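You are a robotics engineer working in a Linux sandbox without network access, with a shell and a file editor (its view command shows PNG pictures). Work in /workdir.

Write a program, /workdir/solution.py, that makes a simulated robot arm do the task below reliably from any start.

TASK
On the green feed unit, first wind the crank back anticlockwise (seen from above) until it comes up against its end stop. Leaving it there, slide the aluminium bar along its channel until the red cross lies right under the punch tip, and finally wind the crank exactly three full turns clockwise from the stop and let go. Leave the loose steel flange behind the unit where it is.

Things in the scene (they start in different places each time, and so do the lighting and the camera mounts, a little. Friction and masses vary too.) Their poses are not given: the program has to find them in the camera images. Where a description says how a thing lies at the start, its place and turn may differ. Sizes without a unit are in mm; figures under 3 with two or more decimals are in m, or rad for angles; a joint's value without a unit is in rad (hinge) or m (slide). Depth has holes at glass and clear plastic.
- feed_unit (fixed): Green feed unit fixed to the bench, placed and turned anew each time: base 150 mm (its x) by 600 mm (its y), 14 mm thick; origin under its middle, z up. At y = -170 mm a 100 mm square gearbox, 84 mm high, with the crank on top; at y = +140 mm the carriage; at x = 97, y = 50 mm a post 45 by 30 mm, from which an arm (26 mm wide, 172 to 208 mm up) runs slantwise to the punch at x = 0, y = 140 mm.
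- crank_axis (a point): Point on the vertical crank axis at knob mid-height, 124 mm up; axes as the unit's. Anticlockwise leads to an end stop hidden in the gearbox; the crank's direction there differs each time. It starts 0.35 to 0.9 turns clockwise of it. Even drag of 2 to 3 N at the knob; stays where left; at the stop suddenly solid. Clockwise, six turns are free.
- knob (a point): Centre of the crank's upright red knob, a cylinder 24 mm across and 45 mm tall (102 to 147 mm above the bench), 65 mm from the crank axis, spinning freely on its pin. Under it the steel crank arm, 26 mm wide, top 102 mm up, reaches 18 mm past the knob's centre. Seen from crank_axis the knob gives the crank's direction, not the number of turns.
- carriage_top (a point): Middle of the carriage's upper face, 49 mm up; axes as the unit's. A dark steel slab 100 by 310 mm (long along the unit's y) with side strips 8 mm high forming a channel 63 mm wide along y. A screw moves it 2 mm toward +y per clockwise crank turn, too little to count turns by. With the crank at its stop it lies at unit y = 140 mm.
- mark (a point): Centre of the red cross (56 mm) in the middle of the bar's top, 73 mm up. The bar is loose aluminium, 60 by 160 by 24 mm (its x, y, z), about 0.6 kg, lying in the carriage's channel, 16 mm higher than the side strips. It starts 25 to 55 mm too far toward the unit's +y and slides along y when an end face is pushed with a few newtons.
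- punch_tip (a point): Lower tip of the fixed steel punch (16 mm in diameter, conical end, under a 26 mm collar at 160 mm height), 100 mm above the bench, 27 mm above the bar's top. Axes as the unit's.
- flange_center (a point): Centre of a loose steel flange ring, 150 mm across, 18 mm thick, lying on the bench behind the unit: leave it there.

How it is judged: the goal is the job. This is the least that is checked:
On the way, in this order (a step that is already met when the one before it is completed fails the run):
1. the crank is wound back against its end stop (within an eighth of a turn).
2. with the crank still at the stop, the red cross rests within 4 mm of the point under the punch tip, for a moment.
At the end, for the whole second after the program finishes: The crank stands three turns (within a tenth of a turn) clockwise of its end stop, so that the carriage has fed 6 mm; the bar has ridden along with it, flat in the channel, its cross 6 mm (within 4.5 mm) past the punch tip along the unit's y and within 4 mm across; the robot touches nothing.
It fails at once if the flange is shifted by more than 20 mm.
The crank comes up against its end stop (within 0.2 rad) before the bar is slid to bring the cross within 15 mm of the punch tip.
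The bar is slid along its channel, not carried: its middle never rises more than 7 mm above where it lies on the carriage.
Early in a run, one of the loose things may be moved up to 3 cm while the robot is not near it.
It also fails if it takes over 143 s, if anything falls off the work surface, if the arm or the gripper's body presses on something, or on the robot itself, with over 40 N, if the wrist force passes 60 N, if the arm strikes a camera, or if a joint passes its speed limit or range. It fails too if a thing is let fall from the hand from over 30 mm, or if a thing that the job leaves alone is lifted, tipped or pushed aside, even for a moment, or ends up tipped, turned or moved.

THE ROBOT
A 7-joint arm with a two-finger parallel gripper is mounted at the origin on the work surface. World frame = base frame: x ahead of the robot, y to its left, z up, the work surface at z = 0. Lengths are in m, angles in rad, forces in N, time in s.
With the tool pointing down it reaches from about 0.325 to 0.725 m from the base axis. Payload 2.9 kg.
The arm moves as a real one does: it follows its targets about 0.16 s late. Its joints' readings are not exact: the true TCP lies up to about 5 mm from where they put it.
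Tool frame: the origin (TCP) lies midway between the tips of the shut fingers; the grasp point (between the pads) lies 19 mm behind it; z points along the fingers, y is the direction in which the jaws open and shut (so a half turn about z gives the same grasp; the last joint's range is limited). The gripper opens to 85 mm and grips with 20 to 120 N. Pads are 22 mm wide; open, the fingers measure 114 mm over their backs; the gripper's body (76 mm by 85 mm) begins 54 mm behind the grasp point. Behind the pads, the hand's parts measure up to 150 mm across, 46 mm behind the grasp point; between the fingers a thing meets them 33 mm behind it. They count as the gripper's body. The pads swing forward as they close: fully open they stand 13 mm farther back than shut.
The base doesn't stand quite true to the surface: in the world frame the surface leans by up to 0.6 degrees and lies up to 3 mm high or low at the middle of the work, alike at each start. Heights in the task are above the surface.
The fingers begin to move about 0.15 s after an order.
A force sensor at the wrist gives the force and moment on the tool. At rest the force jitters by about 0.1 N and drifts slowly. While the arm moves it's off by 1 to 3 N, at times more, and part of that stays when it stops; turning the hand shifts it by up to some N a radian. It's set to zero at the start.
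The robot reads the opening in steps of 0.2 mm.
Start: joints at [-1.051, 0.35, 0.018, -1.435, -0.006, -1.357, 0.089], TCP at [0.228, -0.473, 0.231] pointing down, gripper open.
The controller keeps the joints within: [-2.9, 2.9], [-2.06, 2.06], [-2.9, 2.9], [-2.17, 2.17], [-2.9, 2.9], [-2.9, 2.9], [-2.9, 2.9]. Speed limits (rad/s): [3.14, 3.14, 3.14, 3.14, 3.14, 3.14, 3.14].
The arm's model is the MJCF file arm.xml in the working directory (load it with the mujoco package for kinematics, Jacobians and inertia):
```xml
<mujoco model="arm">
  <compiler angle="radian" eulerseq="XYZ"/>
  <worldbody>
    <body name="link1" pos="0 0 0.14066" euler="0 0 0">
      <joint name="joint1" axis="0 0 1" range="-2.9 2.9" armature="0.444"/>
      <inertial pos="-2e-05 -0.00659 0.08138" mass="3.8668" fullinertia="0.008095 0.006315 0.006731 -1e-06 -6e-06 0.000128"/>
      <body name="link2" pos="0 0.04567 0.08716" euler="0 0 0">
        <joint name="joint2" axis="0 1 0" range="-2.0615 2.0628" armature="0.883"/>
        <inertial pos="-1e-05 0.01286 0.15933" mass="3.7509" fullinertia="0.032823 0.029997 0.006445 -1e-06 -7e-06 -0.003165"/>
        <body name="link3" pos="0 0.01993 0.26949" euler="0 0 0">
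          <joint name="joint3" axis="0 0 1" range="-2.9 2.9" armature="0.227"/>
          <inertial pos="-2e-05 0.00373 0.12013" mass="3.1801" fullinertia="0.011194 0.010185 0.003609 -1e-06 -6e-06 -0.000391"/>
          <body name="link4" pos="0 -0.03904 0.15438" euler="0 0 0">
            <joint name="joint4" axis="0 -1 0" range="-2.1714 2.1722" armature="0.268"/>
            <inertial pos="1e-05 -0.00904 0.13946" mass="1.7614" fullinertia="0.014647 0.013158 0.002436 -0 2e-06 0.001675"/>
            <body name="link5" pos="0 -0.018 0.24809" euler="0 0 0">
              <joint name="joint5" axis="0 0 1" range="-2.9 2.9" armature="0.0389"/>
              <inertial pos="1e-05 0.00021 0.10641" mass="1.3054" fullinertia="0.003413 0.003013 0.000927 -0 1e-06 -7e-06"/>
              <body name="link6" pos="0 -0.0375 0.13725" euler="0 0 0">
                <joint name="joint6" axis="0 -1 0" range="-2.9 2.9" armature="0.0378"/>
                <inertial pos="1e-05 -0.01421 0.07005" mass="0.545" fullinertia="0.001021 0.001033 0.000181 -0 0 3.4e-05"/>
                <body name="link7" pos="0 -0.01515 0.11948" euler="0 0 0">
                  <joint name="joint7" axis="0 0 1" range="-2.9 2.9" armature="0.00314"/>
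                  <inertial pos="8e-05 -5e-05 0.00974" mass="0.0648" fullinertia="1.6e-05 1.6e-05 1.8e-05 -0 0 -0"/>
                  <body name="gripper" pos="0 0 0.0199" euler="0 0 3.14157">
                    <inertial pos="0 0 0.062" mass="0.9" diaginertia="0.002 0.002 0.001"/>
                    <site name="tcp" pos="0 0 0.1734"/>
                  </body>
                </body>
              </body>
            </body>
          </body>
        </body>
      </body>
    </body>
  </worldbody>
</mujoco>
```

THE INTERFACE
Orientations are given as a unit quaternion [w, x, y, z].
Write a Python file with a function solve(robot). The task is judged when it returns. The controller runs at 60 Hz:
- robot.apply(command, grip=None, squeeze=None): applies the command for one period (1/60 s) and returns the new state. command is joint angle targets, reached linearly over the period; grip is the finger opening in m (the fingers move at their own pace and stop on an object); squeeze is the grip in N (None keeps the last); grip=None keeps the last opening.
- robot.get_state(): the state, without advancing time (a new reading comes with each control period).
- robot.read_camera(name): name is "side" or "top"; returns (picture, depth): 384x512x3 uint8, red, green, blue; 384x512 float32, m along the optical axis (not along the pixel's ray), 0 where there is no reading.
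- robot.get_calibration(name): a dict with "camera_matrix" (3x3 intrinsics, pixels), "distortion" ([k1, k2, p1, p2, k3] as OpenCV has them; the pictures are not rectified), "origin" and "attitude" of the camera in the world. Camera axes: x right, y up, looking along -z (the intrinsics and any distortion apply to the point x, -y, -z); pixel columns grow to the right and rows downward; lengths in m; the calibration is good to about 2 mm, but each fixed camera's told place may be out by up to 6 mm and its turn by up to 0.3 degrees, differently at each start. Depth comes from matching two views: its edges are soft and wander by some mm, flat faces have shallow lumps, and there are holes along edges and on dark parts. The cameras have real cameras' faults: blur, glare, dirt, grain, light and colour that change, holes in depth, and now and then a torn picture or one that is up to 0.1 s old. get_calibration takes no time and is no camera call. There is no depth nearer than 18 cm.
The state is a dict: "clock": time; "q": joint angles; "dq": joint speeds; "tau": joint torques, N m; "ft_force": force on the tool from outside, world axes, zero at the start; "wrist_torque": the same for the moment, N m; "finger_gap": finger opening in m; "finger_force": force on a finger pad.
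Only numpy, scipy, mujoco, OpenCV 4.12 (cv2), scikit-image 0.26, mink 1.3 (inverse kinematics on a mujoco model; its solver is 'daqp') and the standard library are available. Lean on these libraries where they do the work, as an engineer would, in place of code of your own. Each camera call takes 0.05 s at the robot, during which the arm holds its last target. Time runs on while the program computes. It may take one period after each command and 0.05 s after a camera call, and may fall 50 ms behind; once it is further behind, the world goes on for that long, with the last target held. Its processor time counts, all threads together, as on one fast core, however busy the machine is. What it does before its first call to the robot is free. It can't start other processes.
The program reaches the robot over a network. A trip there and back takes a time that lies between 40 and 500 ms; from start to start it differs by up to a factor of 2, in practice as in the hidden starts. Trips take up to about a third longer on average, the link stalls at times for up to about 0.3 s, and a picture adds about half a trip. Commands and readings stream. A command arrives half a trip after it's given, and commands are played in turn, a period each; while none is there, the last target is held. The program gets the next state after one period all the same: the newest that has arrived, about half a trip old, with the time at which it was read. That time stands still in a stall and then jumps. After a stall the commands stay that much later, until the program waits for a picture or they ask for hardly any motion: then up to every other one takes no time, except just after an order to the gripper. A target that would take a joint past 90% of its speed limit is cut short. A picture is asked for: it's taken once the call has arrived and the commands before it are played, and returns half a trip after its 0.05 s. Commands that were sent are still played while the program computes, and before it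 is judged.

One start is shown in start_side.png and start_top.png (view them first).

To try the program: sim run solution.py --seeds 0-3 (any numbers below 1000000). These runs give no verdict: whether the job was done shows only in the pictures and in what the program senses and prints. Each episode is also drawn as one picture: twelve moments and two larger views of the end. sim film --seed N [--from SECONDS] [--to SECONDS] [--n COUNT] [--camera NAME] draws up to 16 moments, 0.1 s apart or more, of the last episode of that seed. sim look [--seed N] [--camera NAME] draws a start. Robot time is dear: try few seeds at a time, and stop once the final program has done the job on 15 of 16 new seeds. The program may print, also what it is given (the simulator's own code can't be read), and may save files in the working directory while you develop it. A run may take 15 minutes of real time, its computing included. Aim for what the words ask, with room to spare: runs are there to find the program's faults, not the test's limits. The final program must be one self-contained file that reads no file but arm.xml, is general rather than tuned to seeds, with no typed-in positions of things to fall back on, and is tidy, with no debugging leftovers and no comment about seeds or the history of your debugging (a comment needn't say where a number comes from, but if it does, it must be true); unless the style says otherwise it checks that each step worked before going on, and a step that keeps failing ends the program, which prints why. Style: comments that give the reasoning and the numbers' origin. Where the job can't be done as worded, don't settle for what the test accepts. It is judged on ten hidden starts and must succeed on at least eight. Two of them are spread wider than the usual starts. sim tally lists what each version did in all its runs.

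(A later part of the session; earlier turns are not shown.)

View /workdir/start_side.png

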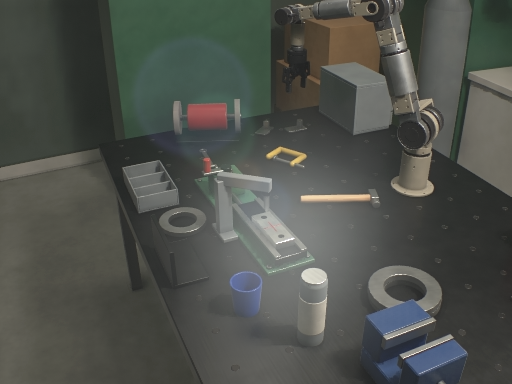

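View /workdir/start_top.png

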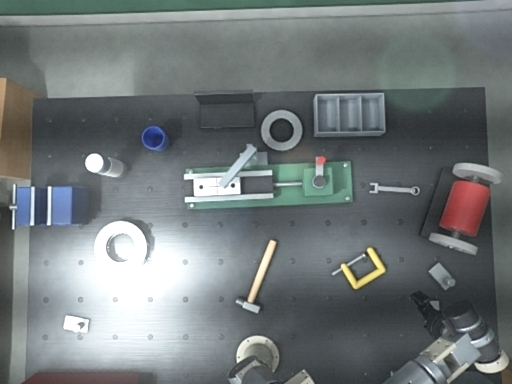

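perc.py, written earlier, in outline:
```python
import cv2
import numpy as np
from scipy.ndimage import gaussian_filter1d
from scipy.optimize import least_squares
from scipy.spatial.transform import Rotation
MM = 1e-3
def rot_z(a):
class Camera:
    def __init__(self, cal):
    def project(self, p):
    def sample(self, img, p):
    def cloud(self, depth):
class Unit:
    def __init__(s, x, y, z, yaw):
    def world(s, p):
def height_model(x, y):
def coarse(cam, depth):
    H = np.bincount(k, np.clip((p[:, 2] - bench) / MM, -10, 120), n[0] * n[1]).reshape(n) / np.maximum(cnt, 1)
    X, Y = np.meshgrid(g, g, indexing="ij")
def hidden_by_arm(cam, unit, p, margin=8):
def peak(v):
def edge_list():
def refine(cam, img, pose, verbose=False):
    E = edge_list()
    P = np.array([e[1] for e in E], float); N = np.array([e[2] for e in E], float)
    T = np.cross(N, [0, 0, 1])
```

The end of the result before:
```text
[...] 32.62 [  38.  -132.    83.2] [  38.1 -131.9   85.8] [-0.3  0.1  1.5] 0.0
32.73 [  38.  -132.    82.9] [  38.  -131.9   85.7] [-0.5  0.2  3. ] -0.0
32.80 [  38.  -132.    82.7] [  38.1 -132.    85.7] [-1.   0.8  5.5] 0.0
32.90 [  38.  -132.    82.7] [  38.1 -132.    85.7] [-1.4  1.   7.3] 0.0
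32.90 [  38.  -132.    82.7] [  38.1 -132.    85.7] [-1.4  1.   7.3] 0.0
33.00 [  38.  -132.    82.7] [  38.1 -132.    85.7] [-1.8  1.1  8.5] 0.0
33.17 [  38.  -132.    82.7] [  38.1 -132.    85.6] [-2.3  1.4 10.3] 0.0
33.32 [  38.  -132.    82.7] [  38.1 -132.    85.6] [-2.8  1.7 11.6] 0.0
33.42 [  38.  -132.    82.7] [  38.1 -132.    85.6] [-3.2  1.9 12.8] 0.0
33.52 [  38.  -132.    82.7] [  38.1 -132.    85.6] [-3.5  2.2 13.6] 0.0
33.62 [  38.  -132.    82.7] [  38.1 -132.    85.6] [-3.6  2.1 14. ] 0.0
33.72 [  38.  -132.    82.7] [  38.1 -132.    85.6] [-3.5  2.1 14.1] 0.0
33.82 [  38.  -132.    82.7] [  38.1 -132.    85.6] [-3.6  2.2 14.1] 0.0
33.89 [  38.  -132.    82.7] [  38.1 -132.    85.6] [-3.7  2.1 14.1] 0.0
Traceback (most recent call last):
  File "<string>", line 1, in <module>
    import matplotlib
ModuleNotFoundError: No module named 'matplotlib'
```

```bash
cd /workdir; cat > v4.py <<'E'
import pickle,glob,time
from perc import *
D=[pickle.load(open(f,'rb')) for f in sorted(glob.glob('data/g*.pkl'))]
rows=[]
for d in D:
    cam=Camera(d['cal']['top']);b=coarse(cam,d['top'][0][1])
    f=np.mean([f[0] for f in d['top']],0).astype('f4')
    u=Unit(*refine(cam,f,b[1:]))
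    ys=np.arange(40,310,.25);y,x=np.meshgrid(ys,np.arange(-24,24.1,1))
    I=cam.sample(f,u.world(np.stack([x,y,x*0+73],-1)));g=I.mean(2)
    e=gaussian_filter1d(g[abs(x[:,0])>12].mean(0),6,order=1)
    a=40+peak(e*(ys<130))/4;bb=40+peak(-e*(ys>235)*(ys<285))/4;c=(a+bb)/2
    h=gaussian_filter1d(g[abs(x[:,0])<5].mean(0),12)
    hs=[40+peak(np.where(abs(ys-c-s*55)<8,-h,-999))/4-c for s in(-1,1)]
    cr=gaussian_filter1d(I[(x[:,0]>12)][...,1].mean(0),5,order=2)
    w=g[:,np.argmin(abs(ys-c-55))]
    print('len %.1f d %.1f holes %.1f %.1f cross %.1f'%(bb-a,c-140,*hs,40+peak(np.where(abs(ys-c)<5,cr,-999))/4-c),'holew',(w<(w.max()+w.min())/2).sum(),np.round(find_knob(cam,u,f),2))
L,o,yaw=pickle.load(open('data/e1.pkl','rb'))
F=np.array([l[5]['ft_force'] for l in L]);print(np.abs(F[:300]).max(0),F[-5:])
E
python v4.py
```

```text
len 162.0 d 29.0 holes -55.2 55.3 cross 4.6 holew 14 [-1.16 66.48 95.66]
len 161.8 d 45.3 holes -55.6 55.2 cross -0.2 holew 13 [-0.96 67.   91.53]
len 161.7 d 25.6 holes -56.0 53.9 cross -0.8 holew 15 [ 0.97 64.42 92.5 ]
len 160.5 d 35.8 holes -55.6 54.7 cross -0.1 holew 14 [-2.46 64.2  89.87]
len 162.5 d 25.2 holes -55.3 54.8 cross 0.3 holew 13 [-0.74 67.86 88.14]
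len 161.0 d 48.1 holes -57.8 55.1 cross 0.6 holew 14 [  2.38  64.07 116.14]
len 162.1 d 33.3 holes -54.2 55.5 cross 0.4 holew 14 [ -1.08  65.49 102.38]
len 160.1 d 28.9 holes -54.2 55.2 cross -0.2 holew 15 [ 2.12 64.14 89.95]
[1.38405719 2.56078604 1.84932517] [[-0.706217   -1.05866697 -0.52880538]
 [-0.10165728 -1.3778778  -0.5482697 ]
 [ 0.25884012 -0.64668785 -0.07982141]
 [ 0.55435556 -0.83446793  0.02218762]
 [ 0.66604604 -0.48637236  0.7320771 ]]
```

```bash
cd /workdir; cat > solution.py <<'E'
"""Feed unit: wind the crank back to its stop, slide the bar under the punch,
then wind three turns forward.

How the job is split between the senses:
* The top camera finds the unit, the crank's direction and the bar. It is good
  to about 1 mm between parts of the unit, but its told pose (6 mm, 0.3 deg at
  1.2 m) and the arm's readings (5 mm) together leave up to some 17 mm between
  picture and hand.
* That offset is removed by touching three faces of the gearbox.
* Readings come back up to a second after the command that caused them, too
  late for a force threshold alone. So whenever contact is expected, the target
  may lead the measured hand by only a few mm. The arm gives way by 2 to 5 N/mm
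  (measured against the gearbox), which bounds the force however slow the link.

Lengths in the unit's frame are in mm, lengths in the world frame in m.
"""
from collections import deque

import cv2
import mink
import mujoco
import numpy as np
from scipy.ndimage import gaussian_filter1d, uniform_filter1d
from scipy.optimize import least_squares
from scipy.spatial.transform import Rotation
from scipy.special import ndtr

cv2.setNumThreads(1)  # the time of all threads is charged to the program

MM = 1e-3
DT = 1 / 60
TURN = 2 * np.pi

# The unit, from the task's description (mm).
CRANK_Y, CRANK_RADIUS, KNOB_WIDTH = -170, 65, 24
GEARBOX_HALF, GEARBOX_TOP = 50, 84
PUNCH_Y = 140
BAR_HALF_LENGTH, BAR_WIDTH, BAR_TOP = 80, 60, 73
FEED_PER_TURN = 2
TURNS = 3
# The carriage starts 0.35 to 0.9 turns from its stop: take the middle, good to
# 0.6 mm, until the winding back has told the true figure.
START_FEED = FEED_PER_TURN * 0.625
# Two dark holes in the bar's top, either side of the cross (from the pictures).
HOLE_Y, HOLE_RADIUS = 55, 7

# Half sizes of the shut fingertips (mm): along the jaws' motion, (114 - 85) / 2
# from the description, and across it, half a pad.
TIP_HALF_X, TIP_HALF_Y = 14.5, 11
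OPEN, SHUT = 0.085, 0.0

# Heights of the TCP above the bench (mm).
KNOB_GRIP_Z = 118  # 16 above the crank arm, 29 of the knob between the pads
ABOVE_KNOB_Z = 170  # 23 above the knob's top
ABOVE_PUNCH_Z = 235  # 27 above the punch arm
BAR_PUSH_Z = 61  # middle of the bar's end face, 12 above the channel's floor
ABOVE_BAR_Z = 95


class TaskError(Exception):
    """A step failed and cannot be put right."""


class Frame:
    """An upright frame: maps points in mm to the world and back."""

    def __init__(self, origin, yaw):
        self.origin, self.yaw = np.asarray(origin, float), yaw
        self.axes = Rotation.from_euler("z", yaw).as_matrix()

    def world(self, point):
        return np.asarray(point) * MM @ self.axes.T + self.origin

    def local(self, point):
        return (point - self.origin) @ self.axes / MM

    def shifted(self, offset, turn=0.0):
        return Frame(self.world(offset), self.yaw + turn)


def wrap(angle):
    return (angle + np.pi) % TURN - np.pi


# ---------------------------------------------------------------- vision

class Camera:
    """The top camera, whose pictures are resampled at given world points."""

    def __init__(self, robot):
        self.robot = robot
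        calibration = robot.get_calibration("top")
        self.matrix = np.asarray(calibration["camera_matrix"], float)
        self.distortion = np.asarray(calibration["distortion"], float)
        self.origin = np.asarray(calibration["origin"], float)
        attitude = Rotation.from_quat(calibration["attitude"], scalar_first=True)
        self.axes = attitude.as_matrix() @ np.diag([1.0, -1.0, -1.0])  # as OpenCV's

    def read(self):
        picture, depth = self.robot.read_camera("top")
        return picture.astype(np.float32), depth

    def sample(self, image, points):
        """The image's values at a 2-D array of world points."""
        seen = (points.reshape(-1, 3) - self.origin) @ self.axes
        pixels, _ = cv2.projectPoints(seen, np.zeros(3), np.zeros(3), self.matrix, self.distortion)
        pixels = pixels.reshape(*points.shape[:2], 2).astype(np.float32)
        return cv2.remap(image, pixels, None, cv2.INTER_CUBIC)

    def cloud(self, depth):
        rows, columns = np.nonzero(depth > 0)
        pixels = np.c_[columns, rows].astype(float)[:, None]
        rays = cv2.undistortPoints(pixels, self.matrix, self.distortion)[:, 0]
        rays = np.c_[rays, np.ones(len(rays))]
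        return (rays * depth[rows, columns, None]) @ self.axes.T + self.origin


def plane(x, y, z):
    return np.stack([x, y, np.full_like(x, z)], axis=-1)


def peak(values):
    """Index of the maximum, refined by a parabola through its neighbours."""
    i = int(np.clip(values.argmax(), 1, len(values) - 2))
    left, middle, right = values[i - 1:i + 2]
    bend = left - 2 * middle + right
    return i + (np.clip((left - right) / (2 * bend), -1, 1) if bend < 0 else 0)


def under_punch_arm(x, y, margin=0):
    """Whether (x, y) lies under the 26 mm wide arm from the punch to the post."""
    dx, dy = 97, 50 - PUNCH_Y
    length = np.hypot(dx, dy)
    along = (x * dx + (y - PUNCH_Y) * dy) / length
    across = (x * dy - (y - PUNCH_Y) * dx) / length
    half = 13 + margin
    return (along > -half) & (along < length + half) & (abs(across) < half)


def behind_punch_arm(camera, unit, points):
    """Whether the punch arm (172 to 208 mm up) hides these points of the unit,
    with a margin of two pixels for blur."""
    eye = unit.local(camera.origin)
    hidden = np.zeros(points.shape[:-1], bool)
    for z in (172, 208):
        share = (z - points[..., 2:]) / (eye[2] - points[..., 2:])
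        crossing = points + share * (eye - points)
        hidden |= under_punch_arm(crossing[..., 0], crossing[..., 1], margin=7)
    return hidden


def unit_relief(x, y):
    """Rough height of the unit. The punch arm is cut off at 120 mm, like the
    measured heights, so that it does not outweigh the other parts."""
    height = np.zeros(x.shape, np.float32)
    height[(abs(x) < 75) & (abs(y) < 300)] = 14
    height[(abs(x) < 50) & (abs(y - PUNCH_Y) < 155)] = 55
    height[(abs(x) < BAR_WIDTH / 2) & (abs(y - PUNCH_Y - 40) < BAR_HALF_LENGTH)] = BAR_TOP
    height[(abs(x) < GEARBOX_HALF) & (abs(y - CRANK_Y) < GEARBOX_HALF)] = GEARBOX_TOP
    height[under_punch_arm(x, y)] = 120
    return height


def match_relief(camera, depth):
    """Rough pose of the unit: correlate its relief with a height map of all
    that the arm can reach, at every 4 degrees. None if nothing is like it."""
    cell, corner, shape = 0.008, np.array([-0.05, -0.70]), (140, 175)
    points = camera.cloud(depth)
    cells = np.floor((points[:, :2] - corner) / cell).astype(int)
    keep = ((cells >= 0) & (cells < shape)).all(1) & (abs(points[:, 2] - 0.11) < 0.15)
    z, index = points[keep, 2], np.ravel_multi_index(cells[keep].T, shape)
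    if not (z < 0.015).any():
        return None
    bench = np.median(z[z < 0.015])
    total = np.bincount(index, np.clip((z - bench) / MM, -10, 120), np.prod(shape))
    count = np.bincount(index, minlength=np.prod(shape))
    heights = (total / np.maximum(count, 1)).reshape(shape).astype(np.float32)

    half = 42  # cells: holds the 600 mm base at any turn
    steps = np.arange(-half, half + 1) * cell / MM
    gx, gy = np.meshgrid(steps, steps, indexing="ij")
    best, best_score = None, 0.75  # the unit scores about 0.95 in the pictures
    for yaw in np.radians(np.arange(-180, 180, 4)):
        x, y = np.cos(yaw) * gx + np.sin(yaw) * gy, np.cos(yaw) * gy - np.sin(yaw) * gx
        relief = unit_relief(x, y)
        outline = ((abs(x) < 90) & (abs(y) < 315)).astype(np.float32)
        energy = np.maximum(cv2.matchTemplate(heights ** 2, outline, cv2.TM_CCORR), 1e3)
        score = cv2.matchTemplate(heights, relief, cv2.TM_CCORR) / np.sqrt(energy * (relief ** 2).sum())
        if score.max() > best_score:
            best_score = score.max()
            middle = np.array(np.unravel_index(score.argmax(), score.shape)) + half + 0.5
            best = Frame([*(corner + middle * cell), bench], yaw)
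    return best


def unit_edges():
    """Short pieces of edge: (middle, outward normal, half length, is it green).
    Only the ends of the bright side strips fix y: they lie evenly about the
    punch, so errors of scale and glare cancel just where the bar must go."""
    middle = PUNCH_Y + START_FEED
    edges = []
    for side in (-1, 1):
        for y in range(0, 290, 20):
            edges.append(((side * 50, y, 57), (side, 0, 0), 9, False))
        for y in range(-280, -20, 20):
            edges.append(((side * 75, y, 14), (side, 0, 0), 9, True))
        for x in (37, 44):
            for end in (-1, 1):
                edges.append(((side * x, middle + end * 155, 57), (0, end, 0), 2, False))
    return [np.array(column) for column in zip(*edges)]


def fit_edges(camera, picture, unit):
    """Refine the unit's pose on the picture's edges. None if they disagree."""
    brightness = picture.mean(2)
    greenness = picture[..., 1] - picture[..., ::2].mean(2)
    middles, normals, halves, green = unit_edges()
    tangents = np.cross(normals, [0, 0, 1])
    lever = 300  # mm: puts the turn on the same scale as the shifts
    jacobian = np.c_[normals[:, :2], np.cross(middles, normals)[:, 2] / lever]
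    visible = ~behind_punch_arm(camera, unit, middles + 9 * tangents)
    visible &= ~behind_punch_arm(camera, unit, middles - 9 * tangents)
    for reach in (14, 8, 6):  # mm searched to either side of each edge
        across = np.arange(-reach, reach + 1.0)[:, None, None]
        shifts = np.zeros(len(middles))
        for i, middle in enumerate(middles):
            along = np.linspace(-halves[i], halves[i], 7)[:, None]
            patch = unit.world(middle + across * normals[i] + along * tangents[i])
            profile = camera.sample(greenness if green[i] else brightness, patch).mean(1)
            shifts[i] = peak(-gaussian_filter1d(profile, 1.5, order=1, mode="nearest")) - reach
        use = visible & (abs(shifts) < reach - 1)
        if use.sum() < 20:
            return None
        fit = least_squares(lambda v: (jacobian @ v - shifts)[use], np.zeros(3),
                            loss="soft_l1", f_scale=0.7).x
        unit = unit.shifted([fit[0], fit[1], 0], fit[2] / lever)
    agree = use & (abs(jacobian @ fit - shifts) < 2.5)
    both_ends = all(agree[normals[:, 1] == end].any() for end in (-1, 1))
    return unit if both_ends and agree.sum() > 0.6 * visible.sum() else None


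def find_knob(camera, picture, unit):
    """The crank's direction in the unit's frame, or None. The red that shows
    is mostly the knob's top, so it is looked for 140 mm up."""
    redness = picture[..., 0] - picture[..., 1:].max(2)
    x, y = np.meshgrid(np.arange(-90.0, 91, 2), np.arange(-90.0, 91, 2))
    red = camera.sample(redness, unit.world(plane(x, y + CRANK_Y, 140)))
    red = cv2.GaussianBlur(red - np.median(red), (0, 0), 1.5)
    top = np.argmax(np.where(abs(np.hypot(x, y) - CRANK_RADIUS) < 8, red, -np.inf))
    if red.flat[top] < 25:  # the knob stands out by 90 or more in the pictures
        return None
    near = np.hypot(x - x.flat[top], y - y.flat[top]) < KNOB_WIDTH
    weight = np.maximum(red - red.flat[top] / 2, 0) * near
    kx, ky = np.average(x, weights=weight), np.average(y, weights=weight)
    return np.arctan2(ky, kx) if abs(np.hypot(kx, ky) - CRANK_RADIUS) < 6 else None


def find_bar(camera, picture, unit, clear_to=290):
    """How far the cross lies past the punch along y (mm), or None.

    The cross is thinner than a pixel and ends up hidden under the punch arm,
    so the bar's ends and holes are matched instead; they lie evenly about it.
    Slopes along y are compared, which soft shadows and glare hardly change.
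    Beyond y = clear_to the hand may be in the picture.
    """
    x, y = np.meshgrid(np.arange(-22.0, 23, 2), np.arange(20.0, clear_to))
    points = plane(x, y, BAR_TOP)
    seen = ~behind_punch_arm(camera, unit, points)
    slope = np.gradient(camera.sample(picture.mean(2), unit.world(points)), axis=0)[seen]

    def likeness(offset):
        blur = 2.0  # mm, a little over half a pixel
        along = abs(y - PUNCH_Y - offset)
        model = (ndtr((BAR_HALF_LENGTH - along) / blur)
                 - ndtr((HOLE_RADIUS - np.hypot(x, along - HOLE_Y)) / blur))
        expected = np.gradient(model, axis=0)[seen]
        return expected @ slope / (np.linalg.norm(expected) * np.linalg.norm(slope) + 1e-9)

    offsets = np.arange(-25.0, 91)
    scores = np.array([likeness(offset) for offset in offsets])
    return offsets[0] + peak(scores) if scores.max() > 0.5 else None


def agreed(measure, difference, what, tries=5):
    """Measure until two pictures agree: one alone may be torn or stale.
    `difference` is scaled so that up to 1 counts as agreement."""
    earlier = []
    for _ in range(tries):
        value = measure()
        if value is None:
            continue
        for other in earlier:
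            if difference(value, other) <= 1:
                return value, other
        earlier.append(value)
    raise TaskError(f"no two of {tries} pictures agreed on {what}")


def look_at_unit(camera):
    """The unit's frame as the camera has it, and the crank's direction."""
    unit = None

    def measure():
        nonlocal unit
        picture, depth = camera.read()
        rough = unit or match_relief(camera, depth)
        unit = rough and fit_edges(camera, picture, rough)
        direction = unit and find_knob(camera, picture, unit)
        return None if direction is None else (unit, direction)

    def difference(a, b):  # 1.5 mm, 0.005 rad of the unit, 0.04 rad of the crank
        return max(np.linalg.norm(a[0].local(b[0].origin)) / 1.5,
                   abs(wrap(a[0].yaw - b[0].yaw)) / 0.005, abs(wrap(a[1] - b[1])) / 0.04)

    return agreed(measure, difference, "where the unit and its knob are")[0]


def look_at_bar(camera, unit, clear_to=290):
    return np.mean(agreed(lambda: find_bar(camera, camera.read()[0], unit, clear_to),
                          lambda a, b: abs(a - b) / 1.0, "where the bar is"))


# ---------------------------------------------------------------- motion

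class Arm:
    """Streams TCP targets, tool pointing down. Positions and forces are in
    `frame`, which is the unit's; the jaws open along its x."""

    def __init__(self, robot, frame):
        self.robot, self.frame = robot, frame
        self.model = mujoco.MjModel.from_xml_path("arm.xml")
        # Keep the elbow bent: at the very edge of the reach the hand then
        # leans a little, where a straight arm would need huge joint speeds.
        self.model.jnt_range[3, 1] = -0.35
        self.data = mujoco.MjData(self.model)
        self.grip = OPEN
        self.history = deque(maxlen=60)  # (time, TCP in the world), the last second
        self._read(robot.get_state())

        q = self.state["q"]
        self.configuration = mink.Configuration(self.model, q)
        self.tool_task = mink.FrameTask("tcp", "site", position_cost=1.0, orientation_cost=0.06)
        # The spare degree of freedom is spent on keeping joint 3 at zero.
        self.posture_task = mink.PostureTask(self.model, cost=[0, 0, 0.02, 0, 0, 0, 0])
        self.posture_task.set_target(np.zeros(7))
        self.limits = [mink.ConfigurationLimit(self.model)]
        self.target = self.tcp
        jaws = self.data.site("tcp").xmat.reshape(3, 3)[:, 1]
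        self.yaw = np.arctan2(jaws[1], jaws[0])
        # Of the two like hand turns, take the one that keeps joint 7 nearer the
        # middle of its range; it follows the base's turn less the hand's.
        bearing = np.arctan2(frame.origin[1], frame.origin[0])
        centred = self.yaw + q[6] + bearing - q[0]
        self.work_yaw = frame.yaw + np.pi * np.round((centred - frame.yaw) / np.pi)

    def _read(self, state):
        self.state = state
        self.data.qpos[:] = state["q"]
        mujoco.mj_kinematics(self.model, self.data)
        self.history.append((state["clock"], self.data.site("tcp").xpos.copy()))

    @property
    def tcp(self):
        return self.frame.local(self.history[-1][1])

    @property
    def force(self):
        return self.state["ft_force"] @ self.frame.axes

    @property
    def gap(self):
        return self.state["finger_gap"] / MM

    def speed(self, span=0.2):
        """Measured speed (mm/s), by the readings' own clock, which a stall stops."""
        now, here = self.history[-1]
        for then, there in reversed(self.history):
            if now - then >= span:
                return np.linalg.norm(here - there) / MM / (now - then)
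        return np.inf

    def correct_frame(self, offset):
        """The unit has turned out to lie at `offset` in the present frame."""
        self.frame = self.frame.shifted(offset)
        self.target = self.target - offset

    def step(self, target):
        """Send one period's target and take in the newest reading."""
        self.target = np.array(target, float)
        attitude = mink.SO3.from_z_radians(self.yaw + np.pi / 2) @ mink.SO3.from_x_radians(np.pi)
        self.tool_task.set_target(
            mink.SE3.from_rotation_and_translation(attitude, self.frame.world(self.target)))
        for _ in range(2):
            velocity = mink.solve_ik(self.configuration, [self.tool_task, self.posture_task],
                                     DT, "daqp", damping=1e-5, limits=self.limits)
            self.configuration.integrate_inplace(velocity, DT)
        # 40 N holds the knob against any push that the bounded lead can make.
        self._read(self.robot.apply(self.configuration.q, grip=self.grip, squeeze=40))

    def wait(self, done, timeout):
        """Hold the target until done() or the timeout; tell which."""
        for _ in range(round(timeout / DT)):
            self.step(self.target)
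            if done():
                return True
        return False

    def move(self, *waypoints, speed=250):
        """Run through the waypoints without waiting for the readings. Each leg
        is a smooth start and stop; legs overlap by 0.15 s to round the corners."""
        legs = np.diff([self.target, *waypoints], axis=0)
        # A minimum-jerk leg peaks at 1.875 times its mean speed; the floor that
        # grows with the root of the length holds it to about 1.5 m/s^2.
        lengths = np.linalg.norm(legs, axis=1)
        durations = np.maximum(1.875 * lengths / speed, np.sqrt(lengths / 260)).clip(0.3)
        turn = self.work_yaw - self.yaw
        durations[0] = max(durations[0], 1.875 * abs(turn) / 1.5)
        starts = np.r_[0, np.cumsum(durations[:-1] - 0.15)]
        origin, yaw = self.target, self.yaw
        for time in np.arange(DT, starts[-1] + durations[-1] + DT, DT):
            s = np.clip((time - starts) / durations, 0, 1)
            shares = s ** 3 * (10 - 15 * s + 6 * s * s)
            self.yaw = yaw + shares[0] * turn
            self.step(origin + shares @ legs)

    def settle(self, within=3.0):
        """Wait until the readings show the hand at rest at its target."""
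        if not self.wait(lambda: np.linalg.norm(self.tcp - self.target) < within
                         and self.speed(0.1) < 4, timeout=3.0):
            miss = np.linalg.norm(self.tcp - self.target)
            raise TaskError(f"the hand stays {miss:.0f} mm from its target: it is blocked")

    def feel(self, path, progress, resistance, length, lead, threshold):
        """Follow path(s), s from 0 to length (mm), until something solid stops
        the hand. The target stays within `lead` of the measured progress().
        Returns the progress at contact, with the push relaxed, or None."""
        s = 0.0
        for _ in range(round((length / 3 + 3) / DT)):  # never slower than 3 mm/s
            done = progress()
            # Closing the gap over 0.2 s avoids stop-and-go on a slow link.
            s += np.clip((done + lead - s) / 0.2, 0, 25) * DT
            self.step(path(s))
            # The force reading wanders by some N, so the hand must also have
            # stopped, unless the force is beyond doubt.
            force = resistance()
            if (force > threshold and self.speed() < 3) or force > threshold + 10:
                done = progress()
                self.move(path(done))
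                return done
            if done > length:
                return None
        raise TaskError("the hand has stalled without feeling anything")

    def touch(self, direction, length, lead):
        """Feel along a straight line; return where the TCP was stopped."""
        direction = np.asarray(direction, float)
        self.settle()
        start, rest = self.target, self.force
        done = self.feel(lambda s: start + s * direction, lambda: (self.tcp - start) @ direction,
                         lambda: (rest - self.force) @ direction, length, lead, threshold=4)
        if done is None:
            raise TaskError("the gearbox is not where the camera saw it")
        return start + done * direction

    def close_on(self, width):
        """Shut the fingers; tell whether they hold something of this width."""
        self.grip = SHUT
        self.wait(lambda: self.gap < width - 5
                  or (self.gap < width + 4 and self.state["finger_force"] > 10), timeout=3.0)
        self.wait(lambda: False, timeout=0.2)  # let the grip build up
        return abs(self.gap - width) < 4

    def open(self, width):
        self.grip = width * MM
        if not self.wait(lambda: self.gap > width - 8, timeout=3.0):
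            raise TaskError("the fingers do not open")


# ---------------------------------------------------------------- the job

def touch_gearbox(arm, direction):
    """Register the unit to the hand by touching two sides and the top of the
    gearbox, at the corner farthest from the crank. Each side is approached
    from 20 mm, more than camera and arm can be out together."""
    sx, sy = np.where(np.array([np.cos(direction), np.sin(direction)]) > 0, -1, 1)
    touch_x, touch_y = GEARBOX_HALF + TIP_HALF_X, GEARBOX_HALF + TIP_HALF_Y
    low = GEARBOX_TOP - 16

    def at(x, y, z):
        return np.array([sx * x, CRANK_Y + sy * y, z], float)

    arm.grip = SHUT
    arm.move(at(touch_x + 20, 32, 200), at(touch_x + 20, 32, low), speed=450)
    contact = arm.touch([-sx, 0, 0], length=42, lead=8)
    arm.correct_frame(np.array([contact[0] - sx * touch_x, 0, 0]))

    arm.move(at(touch_x + 8, 32, low), at(touch_x + 8, touch_y + 20, low), at(36, touch_y + 20, low))
    contact = arm.touch([0, -sy, 0], length=42, lead=8)
    arm.correct_frame(np.array([0, contact[1] - CRANK_Y - sy * touch_y, 0]))

    high = GEARBOX_TOP + 14  # heights may be out by 10 mm
    arm.move(at(36, touch_y + 6, low), at(36, touch_y + 6, high), at(42, 42, high))
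    contact = arm.touch([0, 0, -1], length=28, lead=5)
    arm.correct_frame(np.array([0, 0, contact[2] - GEARBOX_TOP]))
    arm.move(at(42, 42, ABOVE_KNOB_Z))


class Crank:
    """Turns the crank by its knob. The knob spins on its pin, so the hand goes
    round without turning. Angles count anticlockwise and are never wrapped."""

    CLEAR_GAP = 55  # mm: leaves 15 mm to either side of the knob

    def __init__(self, arm, direction):
        self.arm, self.angle = arm, direction
        self.centre = np.array([0, CRANK_Y, KNOB_GRIP_Z], float)
        self.rest = np.zeros(3)  # force reading with nothing touched

    def knob(self, angle):
        return self.centre + CRANK_RADIUS * np.array([np.cos(angle), np.sin(angle), 0])

    def above_knob(self, z=ABOVE_KNOB_Z):
        return np.r_[self.knob(self.angle)[:2], z]

    def take(self, *via):
        arm = self.arm
        for _ in range(2):
            arm.grip = self.CLEAR_GAP * MM
            arm.move(*via, self.above_knob())
            arm.open(self.CLEAR_GAP)
            arm.move(self.knob(self.angle), speed=120)
            arm.settle()
            self.rest = arm.force
            if arm.close_on(KNOB_WIDTH):
                return
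            self.release()
            via = ()
        raise TaskError("the fingers do not find the knob")

    def release(self):
        self.arm.open(self.CLEAR_GAP)
        self.arm.move(self.above_knob())

    def track(self):
        """Update the angle from the hand's place and check the hold. Returns
        the force against anticlockwise motion."""
        x, y, _ = self.arm.tcp - self.centre
        self.angle += wrap(np.arctan2(y, x) - self.angle)
        if abs(self.arm.gap - KNOB_WIDTH) > 5:
            raise TaskError("the knob has slipped from the fingers")
        outward = np.array([np.cos(self.angle), np.sin(self.angle), 0])
        force = self.arm.force - self.rest
        resistance = force @ [outward[1], -outward[0], 0]
        # A radial force means that the circle is off centre: give way to it.
        # 0.15 mm/s per N takes about 2 s at 3 N/mm, slow enough for the link.
        # A hard push along the circle disturbs the reading, so pause then.
        if abs(resistance) < 7:
            self.centre += 0.15 * DT * (force @ outward) * outward
        return resistance

    def swing(self, goal, speed):
        """Turn to the goal angle at `speed` mm/s, where the way is known to be free."""
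        start = self.angle
        ramp = 30  # periods to speed up and to slow down
        steps = max(round(abs(goal - start) * CRANK_RADIUS / speed / DT), 1)
        angles = np.r_[np.full(ramp // 2, start), np.linspace(start, goal, steps), np.full(ramp, goal)]
        for angle in uniform_filter1d(angles, ramp, mode="nearest"):
            self.arm.step(self.knob(angle))
            self.track()
            if np.linalg.norm(self.arm.force - self.rest) > 30:  # half the wrist's limit
                self.arm.move(self.arm.tcp)
                raise TaskError("the crank binds")
        self.arm.settle(within=6)
        self.track()

    def wind_back(self):
        """Wind to the end stop; return the number of turns that took."""
        start = self.angle
        self.swing(start + 0.25 * TURN, speed=50)  # the stop is 0.35 turns or more away
        first = self.angle
        # 10 N is well above the drag (3 N) plus the reading's error (3 N).
        done = self.arm.feel(lambda s: self.knob(first + s / CRANK_RADIUS),
                             lambda: (self.angle - first) * CRANK_RADIUS, self.track,
                             length=0.9 * TURN * CRANK_RADIUS, lead=11, threshold=10)
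        if done is None:
            raise TaskError("no end stop within 1.15 turns")
        self.arm.settle()
        return (self.angle - start) / TURN


def place_bar(arm, camera, seen_unit, offset):
    """Push the bar's +y end with the shut fingers until the cross is under the
    punch. The first push stops short; the picture after it tells just how the
    hand's place maps to the bar's, so that the next push can be exact."""
    # The TCP's y when pushing, less the bar's offset.
    contact_y = PUNCH_Y + BAR_HALF_LENGTH + TIP_HALF_Y
    behind = contact_y + offset + 12
    arm.grip = SHUT
    # Over the punch arm, and down only once the hand's body is past its end.
    arm.move(np.r_[arm.target[:2], ABOVE_PUNCH_Z], [0, PUNCH_Y + 85, ABOVE_PUNCH_Z],
             [0, behind, ABOVE_BAR_Z], speed=450)
    arm.move([0, behind, BAR_PUSH_Z], speed=80)
    goal = min(8, offset)  # twice what the hand can be out, this far from the gearbox
    for _ in range(5):
        pushed_to = contact_y + goal
        arm.move([0, pushed_to, BAR_PUSH_Z], speed=35)
        arm.settle()
        arm.move([0, pushed_to + 12, BAR_PUSH_Z])
        # The hand hides the bar's near end: trust the picture only short of it.
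        before, offset = offset, look_at_bar(camera, seen_unit, clear_to=pushed_to - 50)
        print(f"bar pushed from {before:.1f} to {offset:.1f} mm")
        if -2.0 < offset < 1.2:  # half the 4 mm allowed at most; the cure for short is cheap
            arm.move([0, pushed_to + 12, ABOVE_BAR_Z])
            return offset
        contact_y, goal = pushed_to - offset, 0
        if offset < 0:
            offset = pull_bar(arm, contact_y - TIP_HALF_Y, offset)
            goal = 3
    raise TaskError(f"the cross stays {offset:.1f} mm from the punch")


def pull_bar(arm, end_y, offset):
    """Draw a bar that has gone too far back to 10 mm short, by the sides of its
    end, which lies at y = end_y + offset. Leaves the shut fingers behind it."""
    goal = 10
    grip_z = BAR_TOP - 12  # open this wide, the pads end some mm above the TCP
    # Only half a pad overlaps the bar, to keep the hand clear of the punch arm.
    arm.move(np.r_[arm.target[:2], ABOVE_BAR_Z])
    arm.open(OPEN / MM)
    arm.move([0, end_y + offset, ABOVE_BAR_Z], [0, end_y + offset, grip_z], speed=80)
    arm.settle()
    if not arm.close_on(BAR_WIDTH):
        raise TaskError("the bar has gone too far and the fingers cannot take it")
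    arm.move([0, end_y + goal, grip_z], speed=35)
    arm.open(OPEN / MM)
    behind = end_y + goal + TIP_HALF_Y + 12
    arm.move([0, end_y + goal, ABOVE_BAR_Z], [0, behind, ABOVE_BAR_Z])
    arm.close_on(0)
    arm.move([0, behind, BAR_PUSH_Z], speed=80)
    return goal


def run(robot):
    camera = Camera(robot)
    seen_unit, direction = look_at_unit(camera)
    # The bench is at z = 0 to within 5 mm; the camera's idea of it is no better.
    arm = Arm(robot, Frame([*seen_unit.origin[:2], 0], seen_unit.yaw))
    touch_gearbox(arm, direction)

    crank = Crank(arm, direction)
    crank.take()
    turns_back = crank.wind_back()
    stop = crank.angle
    crank.release()
    print(f"end stop found after {turns_back:.2f} turns")
    # The unit's y was taken from the carriage, whose feed is only now known.
    seen_unit = seen_unit.shifted([0, START_FEED - FEED_PER_TURN * turns_back, 0])

    # The bar is looked at only now, as it may have been moved early on.
    place_bar(arm, camera, seen_unit, look_at_bar(camera, seen_unit))

    crank.take([0, PUNCH_Y + 85, ABOVE_PUNCH_Z], crank.above_knob(ABOVE_PUNCH_Z))
    crank.swing(stop - TURNS * TURN, speed=80)
    turns = (stop - crank.angle) / TURN
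    crank.release()

    # Stand beyond the unit's end, out of the camera's way, and check the result.
    arm.move([0, CRANK_Y - 170, ABOVE_KNOB_Z + 30], speed=450)
    arm.settle()
    seen, _ = agreed(lambda: find_knob(camera, camera.read()[0], seen_unit),
                     lambda a, b: abs(wrap(a - b)) / 0.04, "where the knob is")
    miss, offset = wrap(stop - seen) / TURN, look_at_bar(camera, seen_unit)
    print(f"wound {turns:.3f} turns; the camera has the knob {miss:+.3f} turns from "
          f"the stop's direction and the cross {offset:.1f} mm past the punch")
    if abs(turns - TURNS) > 0.05 or abs(miss) > 0.05 or abs(offset - TURNS * FEED_PER_TURN) > 3:
        raise TaskError("the final check finds the crank or the bar out of place")


def solve(robot):
    try:
        run(robot)
    except TaskError as error:
        print(f"Stopped: {error}")
E
cat > wrap.py <<'E'

# ---- dev wrapper
import pickle, time as _t, os
_solve = solve
class Rec:
    def __init__(s, r): s.r=r; s.log=[]; s.pics=[]; s.arm=None
    def get_state(s): return s.r.get_state()
    def get_calibration(s,n): s.cal=s.r.get_calibration(n); return s.cal
    def read_camera(s,n):
        o=s.r.read_camera(n); s.pics.append((len(s.log),o)); return o
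    def apply(s,q,grip=None,squeeze=None):
        st=s.r.apply(q,grip,squeeze); a=s.arm
        s.log.append((np.array(q),grip,st,a.target.copy(),a.tcp,a.force)); return st
_init=Arm.__init__
def _i(self,robot,frame):
    robot.arm=self; _init(self,robot,frame); robot.frame0=frame
Arm.__init__=_i
def _trace(o,name,rec):
    f=getattr(o,name) if not isinstance(o,dict) else o[name]
    def g(*a,**k):
        n=len(rec.log); r=f(*a,**k); L=rec.log[n:]
        if L: print('   [%s] t %.1f-%.1f Fmax %.1f %s'%(name,L[0][2]['clock'],L[-1][2]['clock'],max(np.linalg.norm(l[5]) for l in L),'' if r is None else np.round(r,2)))
        return r
    if isinstance(o,dict): o[name]=g
    else: setattr(o,name,g)
def solve(robot):
    rec=Rec(robot)
    for o,ns in((Arm,['touch']),(Crank,['take','wind_back','swing','release']),(globals(),['place_bar','pull_bar'])):
        for n in ns:_trace(o,n,rec)
    try: _solve(rec)
    finally:
        name='data/r_%d.pkl'%(int(rec.cal['origin'][0]*1e6))
        if rec.arm: print(name,'unit',rec.frame0.origin.round(3),round(rec.frame0.yaw,3),'touch offset',rec.frame0.local(rec.arm.frame.origin).round(1),'qmax',np.abs([l[0] for l in rec.log]).max(0).round(2))
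        pickle.dump(dict(log=rec.log,pics=rec.pics,cal=rec.cal,f0=rec.arm and (rec.frame0.origin,rec.frame0.yaw)),open(name,'wb'))
E
cat > off.py <<'E'
import pickle,glob,time
from solution import *
class R:
    def __init__(s,d):s.d=d;s.i=-1
    def get_calibration(s,n):return s.d['cal'][n]
    def read_camera(s,n):s.i+=1;return s.d[n][s.i%5]
    def get_state(s):return dict(q=np.array([-1.051,0.35,0.018,-1.435,-0.006,-1.357,0.089]),clock=0)
    def apply(s,q,**k):s.Q.append(q);return dict(q=q,clock=len(s.Q)/60)
for f in sorted(glob.glob('data/g*.pkl')):
    r=R(pickle.load(open(f,'rb')));c=Camera(r);t=time.time();u,d=look_at_unit(c);t1=time.time();b=look_at_bar(c,u)
    print(u.origin.round(4),round(u.yaw,3),round(d,2),round(b,2),r.i,round(t1-t,2),round(time.time()-t1,2))
    r.Q=[];a=Arm(r,u);t=time.time();a.move([80,-140,200],[0,-170,235],[0,225,235],[0,310,95],[0,310,61],speed=450);Q=np.array(r.Q)
    print('   ',(time.time()-t)/len(Q),a.tcp.round(1),abs(np.diff(Q,axis=0)).max(0).round(3)*60,Q[-1].round(2))
E
python off.py
```

```text
[ 0.4682  0.0338 -0.0028] 0.033 -1.15 30.08 3 0.27 0.06
    0.00016256759377650856 [  0. 310.  61.] [0.96 0.54 0.   0.54 0.   0.66 0.96] [ 0.72  0.61 -0.   -1.51  0.   -1.01 -0.88]
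[0.5499 0.0773 0.001 ] -0.197 -0.95 46.6 3 0.27 0.06
    0.00016401452077946193 [  0. 310.  61.] [0.72 0.66 0.   0.78 0.   0.48 0.9 ] [ 0.62  0.95 -0.   -0.87  0.   -1.31 -0.75]
[ 0.5103 -0.0104  0.004 ] -0.165 0.98 26.35 3 0.26 0.06
    0.0001652060940278975 [  0. 310.  61.] [0.84 0.6  0.   0.6  0.   0.6  0.96] [ 0.55  0.73 -0.   -1.28  0.   -1.13 -0.85]
[ 0.5269 -0.06    0.    ] 0.178 -2.49 37.03 3 0.26 0.06
    0.00016257534288380244 [  0. 310.  61.] [0.84 0.48 0.   0.66 0.   0.78 1.02] [ 0.56  0.53 -0.   -1.65  0.   -0.96  1.95]
[ 0.6053  0.0135 -0.0058] -0.093 -0.71 26.22 3 0.26 0.06
    0.00016571536208644056 [  0. 310.  61.] [0.72 0.72 0.   0.9  0.   0.54 0.96] [ 0.53  0.94 -0.   -0.93  0.   -1.28 -0.95]
[ 0.4641 -0.0258 -0.0024] -0.108 2.35 49.25 3 0.26 0.06
    0.00016346886671709092 [  0. 310.  61.] [0.96 0.6  0.   0.48 0.   0.66 1.02] [ 0.59  0.61 -0.   -1.52  0.   -1.01 -0.87]
[4.867e-01 7.940e-02 2.000e-04] -0.047 -1.08 34.44 3 0.26 0.06
    0.0001602978407524587 [  0. 310.  61.] [0.84 0.6  0.   0.6  0.   0.6  0.9 ] [ 0.73  0.74 -0.   -1.28  0.   -1.12 -0.79]
[ 5.461e-01  4.000e-04 -3.000e-04] -0.175 2.1 30.25 3 0.26 0.05
    0.00016511454969561068 [  0. 310.  61.] [0.78 0.66 0.   0.72 0.   0.54 0.96] [ 0.54  0.83 -0.   -1.11  0.   -1.2  -0.86]
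```

```bash
cd /workdir; sed -i 's/arm.move(\*via, self.above_knob())/arm.move(*via, self.above_knob(), speed=450)/' solution.py; cat solution.py wrap.py > t.py; sim run t.py --seeds 1
```

```text
seed 1: ran (32.59 s, 0.21 s of it while the program computed)
  peaks (forces smoothed over 0.04 s; joint_speed as a share of its limit): {'wrist_N': 21.61, 'joint_speed': 0.32}
  printed:
       [touch] t 4.3-8.7 Fmax 12.3 [  65.9 -138.    68. ]
       [touch] t 9.6-15.1 Fmax 10.8 [  36.   -115.53   68.  ]
       [touch] t 15.8-20.6 Fmax 13.2 [  42.   -128.     85.73]
       [take] t 21.2-25.0 Fmax 20.8 
    Stopped: the hand stays 8 mm from its target: it is blocked
    data/r_514823.pkl unit [ 0.527 -0.06   0.   ] 0.179 touch offset [ 1.4 -6.5  1.7] qmax [1.04 0.79 0.   1.47 0.   1.47 1.24]
seed 1 drawn, picture: /workdir/pics/film_10_1.png
1 run
```

```bash
cd /workdir; cat > pl.py <<'E'
import pickle,sys,numpy as np
np.set_printoptions(precision=1,suppress=True,linewidth=170)
d=pickle.load(open(sys.argv[1],'rb'));a,b,n=float(sys.argv[2]),float(sys.argv[3]),int(sys.argv[4])
for q,g,st,tg,tcp,f in d['log'][::n]:
    if a<=st['clock']<=b:
        r=lambda p:'r%.1f a%.0f'%(np.hypot(p[0],p[1]+170),np.degrees(np.arctan2(p[1]+170,p[0])))
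        print('%.2f'%st['clock'],tg,r(tg),tcp,r(tcp),'F',f,'gap %.1f ff %.1f'%(st['finger_gap']*1e3,st['finger_force']))
E
python pl.py data/r_514823.pkl 22.5 30 8; sim film --seed 1 --from 22 --to 31 --n 6
```

```text
22.60 [ -51.8 -209.2  152.6] r65.0 a-143 [ -47.2 -206.3  170.7] r59.6 a-142 F [-0.5 -0.8  0.4] gap 55.0 ff 0.0
22.75 [ -51.8 -209.2  136.9] r65.0 a-143 [ -50.3 -208.   170.2] r63.1 a-143 F [-0.2 -0.5  0.1] gap 55.0 ff 0.0
22.87 [ -51.8 -209.2  124. ] r65.0 a-143 [ -50.7 -208.1  170. ] r63.4 a-143 F [ 0.1 -0.   0. ] gap 55.0 ff 0.0
23.01 [ -51.8 -209.2  118.4] r65.0 a-143 [ -50.8 -208.2  169.6] r63.6 a-143 F [ 0.1 -0.   0.2] gap 55.0 ff 0.0
23.14 [ -51.8 -209.2  118. ] r65.0 a-143 [ -50.7 -208.4  167.9] r63.6 a-143 F [-0.2  0.1 -0.1] gap 55.0 ff 0.0
23.31 [ -51.8 -209.2  118. ] r65.0 a-143 [ -50.3 -208.7  158.7] r63.4 a-142 F [0.1 0.1 1.1] gap 55.0 ff 0.0
23.38 [ -51.8 -209.2  118. ] r65.0 a-143 [ -50.8 -208.8  149.9] r63.9 a-143 F [-0.5 -0.3  0.3] gap 55.0 ff 0.0
23.57 [ -51.8 -209.2  118. ] r65.0 a-143 [ -51.7 -209.1  129. ] r64.8 a-143 F [-0.3 -0.  -0.2] gap 55.0 ff 0.0
23.65 [ -51.8 -209.2  118. ] r65.0 a-143 [ -51.8 -209.1  122.7] r64.9 a-143 F [-0.6  0.  -0.4] gap 55.0 ff 0.0
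23.78 [ -51.8 -209.2  118. ] r65.0 a-143 [ -51.8 -209.2  119.2] r65.0 a-143 F [ 0.  -0.1  0. ] gap 55.0 ff 0.0
23.95 [ -51.8 -209.2  118. ] r65.0 a-143 [ -51.8 -209.3  118.3] r65.0 a-143 F [-0.1 -0.1  0. ] gap 55.0 ff 0.0
24.11 [ -51.8 -209.2  118. ] r65.0 a-143 [ -51.8 -209.3  118.1] r65.0 a-143 F [-0.   0.   0.1] gap 55.0 ff 0.0
24.22 [ -51.8 -209.2  118. ] r65.0 a-143 [ -51.8 -209.3  118.1] r65.1 a-143 F [-0.1 -0.   0.2] gap 55.0 ff 0.0
24.37 [ -51.8 -209.2  118. ] r65.0 a-143 [ -51.9 -209.3  118. ] r65.1 a-143 F [-0.1 -0.1  0.3] gap 55.0 ff 0.0
24.48 [ -51.8 -209.2  118. ] r65.0 a-143 [ -51.9 -209.3  118. ] r65.1 a-143 F [-0.2 -0.   0.2] gap 55.0 ff 0.0
24.62 [ -51.8 -209.2  118. ] r65.0 a-143 [ -51.9 -209.3  118. ] r65.1 a-143 F [-0.1 -0.   0.1] gap 53.7 ff 0.0
24.76 [ -51.8 -209.2  118. ] r65.0 a-143 [ -51.9 -209.3  118. ] r65.1 a-143 F [ 0.1 -0.1  0.1] gap 33.0 ff 0.0
24.91 [ -51.8 -209.2  118. ] r65.0 a-143 [ -50.3 -209.5  118.2] r63.9 a-142 F [-0.6 -1.8  3.7] gap 22.9 ff 45.5
25.02 [ -51.8 -209.2  118. ] r65.0 a-143 [ -50.3 -209.5  118.3] r63.9 a-142 F [ 0.1 -1.   2.7] gap 22.9 ff 45.4
25.12 [ -51.3 -209.8  118. ] r65.0 a-142 [ -50.3 -209.5  118.3] r63.9 a-142 F [ 1.2 -1.1  2.5] gap 22.9 ff 45.3
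25.24 [ -49.7 -211.8  118. ] r65.0 a-140 [ -50.4 -209.4  118.3] r63.9 a-142 F [ 1.9 -1.4  2.4] gap 22.9 ff 45.2
25.31 [ -46.8 -215.   118. ] r65.0 a-136 [ -50.5 -209.2  118.3] r64.0 a-142 F [ 2.3 -1.2  2.4] gap 22.9 ff 45.2
25.44 [ -42.3 -219.2  118. ] r64.9 a-131 [ -50.7 -208.9  118.3] r63.9 a-143 F [ 2.  -1.1  2.5] gap 22.9 ff 45.2
25.62 [ -37.  -223.3  118. ] r64.9 a-125 [ -50.9 -208.7  118.3] r63.9 a-143 F [ 2.1 -1.1  2.5] gap 22.9 ff 45.2
25.71 [ -31.3 -226.8  118. ] r64.9 a-119 [ -50.9 -208.7  118.3] r63.9 a-143 F [ 2.3 -1.2  2.5] gap 22.9 ff 45.2
25.93 [ -25.3 -229.8  118. ] r64.9 a-113 [ -51.1 -208.7  117.9] r64.1 a-143 F [-0.1  0.7  9.6] gap 22.9 ff 46.0
26.08 [ -19.  -232.1  118. ] r64.9 a-107 [ -49.3 -210.9  117.9] r64.1 a-140 F [-1.3  1.5 10.9] gap 22.9 ff 46.1
26.22 [ -12.5 -233.7  118. ] r64.9 a-101 [ -45.6 -215.2  117.9] r64.1 a-135 F [-1.7  1.9 10.4] gap 22.9 ff 46.1
26.36 [  -5.9 -234.6  118. ] r64.9 a-95 [ -40.5 -219.9  117.8] r64.2 a-129 F [-1.6  1.9 10.4] gap 22.9 ff 46.1
26.50 [   0.8 -234.9  118. ] r64.9 a-89 [ -34.9 -224.1  117.8] r64.4 a-123 F [-1.9  2.  10.2] gap 22.9 ff 46.1
26.62 [   7.5 -234.5  118. ] r64.9 a-83 [ -29.4 -227.4  117.8] r64.5 a-117 F [-1.8  2.2 10.1] gap 22.9 ff 46.1
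26.76 [  14.1 -233.4  118. ] r64.9 a-77 [ -23.9 -230.   117.8] r64.6 a-112 F [-2.3  1.7 10.7] gap 22.9 ff 46.0
26.80 [  20.5 -231.6  118. ] r64.9 a-72 [ -21.2 -231.1  117.8] r64.7 a-109 F [-2.6  1.4 10.7] gap 22.9 ff 46.0
26.98 [  26.8 -229.1  118. ] r64.9 a-66 [ -13.6 -233.4  117.7] r64.9 a-102 F [-2.3  1.9 10.5] gap 22.9 ff 46.0
27.12 [  32.4 -226.3  118. ] r64.9 a-60 [  -7.5 -234.6  117.7] r65.0 a-97 F [-2.6  1.7 10.4] gap 22.9 ff 46.0
27.22 [  36.3 -223.8  118. ] r64.9 a-56 [  -3.1 -235.   117.7] r65.1 a-93 F [-2.   0.6 10.5] gap 22.9 ff 46.0
27.40 [  38.6 -222.2  118. ] r64.9 a-54 [   2.1 -235.1  117.7] r65.2 a-88 F [-2.6  0.8 10.1] gap 22.9 ff 46.0
27.53 [  39.4 -221.6  118. ] r64.9 a-53 [   7.8 -234.8  117.8] r65.3 a-83 F [-2.7 -0.3  9.8] gap 22.9 ff 46.0
27.61 [  39.4 -221.6  118. ] r64.9 a-53 [  11.8 -234.3  117.8] r65.3 a-80 F [-2.4  0.   9.5] gap 22.9 ff 45.9
27.74 [  39.4 -221.6  118. ] r64.9 a-53 [  16.8 -233.3  117.8] r65.4 a-75 F [-2.4 -0.4  8.5] gap 22.9 ff 45.9
27.96 [  39.4 -221.6  118. ] r64.9 a-53 [  25.1 -230.5  117.9] r65.5 a-67 F [-1.9 -2.7  8.1] gap 22.9 ff 45.8
28.09 [  39.4 -221.6  118. ] r64.9 a-53 [  29.7 -228.5  118. ] r65.6 a-63 F [-1.  -2.9  7.8] gap 22.9 ff 45.8
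28.21 [  39.4 -221.6  118. ] r64.9 a-53 [  31.9 -227.4  118. ] r65.6 a-61 F [-1.1 -2.7  7.7] gap 22.9 ff 45.8
28.31 [  39.4 -221.6  118. ] r64.9 a-53 [  32.8 -226.9  118. ] r65.7 a-60 F [-0.9 -3.   7.7] gap 22.9 ff 45.8
28.51 [  39.4 -221.6  118. ] r64.9 a-53 [  33.1 -226.7  118. ] r65.7 a-60 F [-1.2 -2.9  7.6] gap 22.9 ff 45.8
28.62 [  39.4 -221.6  118. ] r64.9 a-53 [  33.1 -226.7  118. ] r65.7 a-60 F [-1.  -2.9  7.7] gap 22.9 ff 45.8
28.75 [  39.4 -221.6  118. ] r64.9 a-53 [  33.1 -226.7  118. ] r65.7 a-60 F [-1.1 -2.8  7.6] gap 22.9 ff 45.8
28.84 [  39.4 -221.6  118. ] r64.9 a-53 [  33.1 -226.7  118. ] r65.7 a-60 F [-1.  -2.9  7.7] gap 22.9 ff 45.8
29.02 [  39.4 -221.6  118. ] r64.9 a-53 [  33.1 -226.7  118. ] r65.7 a-60 F [-1.  -2.8  7.7] gap 22.9 ff 45.8
29.10 [  39.4 -221.6  118. ] r64.9 a-53 [  33.1 -226.7  118. ] r65.7 a-60 F [-1.1 -2.8  7.6] gap 22.9 ff 45.8
29.23 [  39.4 -221.6  118. ] r64.9 a-53 [  33.1 -226.7  118. ] r65.7 a-60 F [-1.1 -2.8  7.7] gap 22.9 ff 45.8
29.41 [  39.4 -221.6  118. ] r64.9 a-53 [  33.1 -226.7  118. ] r65.7 a-60 F [-0.9 -2.8  7.8] gap 22.9 ff 45.8
29.53 [  39.4 -221.6  118. ] r64.9 a-53 [  33.1 -226.7  118. ] r65.7 a-60 F [-1.  -2.8  7.7] gap 22.9 ff 45.8
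29.70 [  39.4 -221.6  118. ] r64.9 a-53 [  33.1 -226.7  118. ] r65.7 a-60 F [-1.  -2.8  7.6] gap 22.9 ff 45.8
29.80 [  39.4 -221.6  118. ] r64.9 a-53 [  33.1 -226.7  118. ] r65.7 a-60 F [-1.  -2.8  7.7] gap 22.9 ff 45.8
29.97 [  39.4 -221.6  118. ] r64.9 a-53 [  33.1 -226.7  118. ] r65.7 a-60 F [-1.  -2.9  7.8] gap 22.9 ff 45.8
picture: /workdir/pics/part_0_1.png
```

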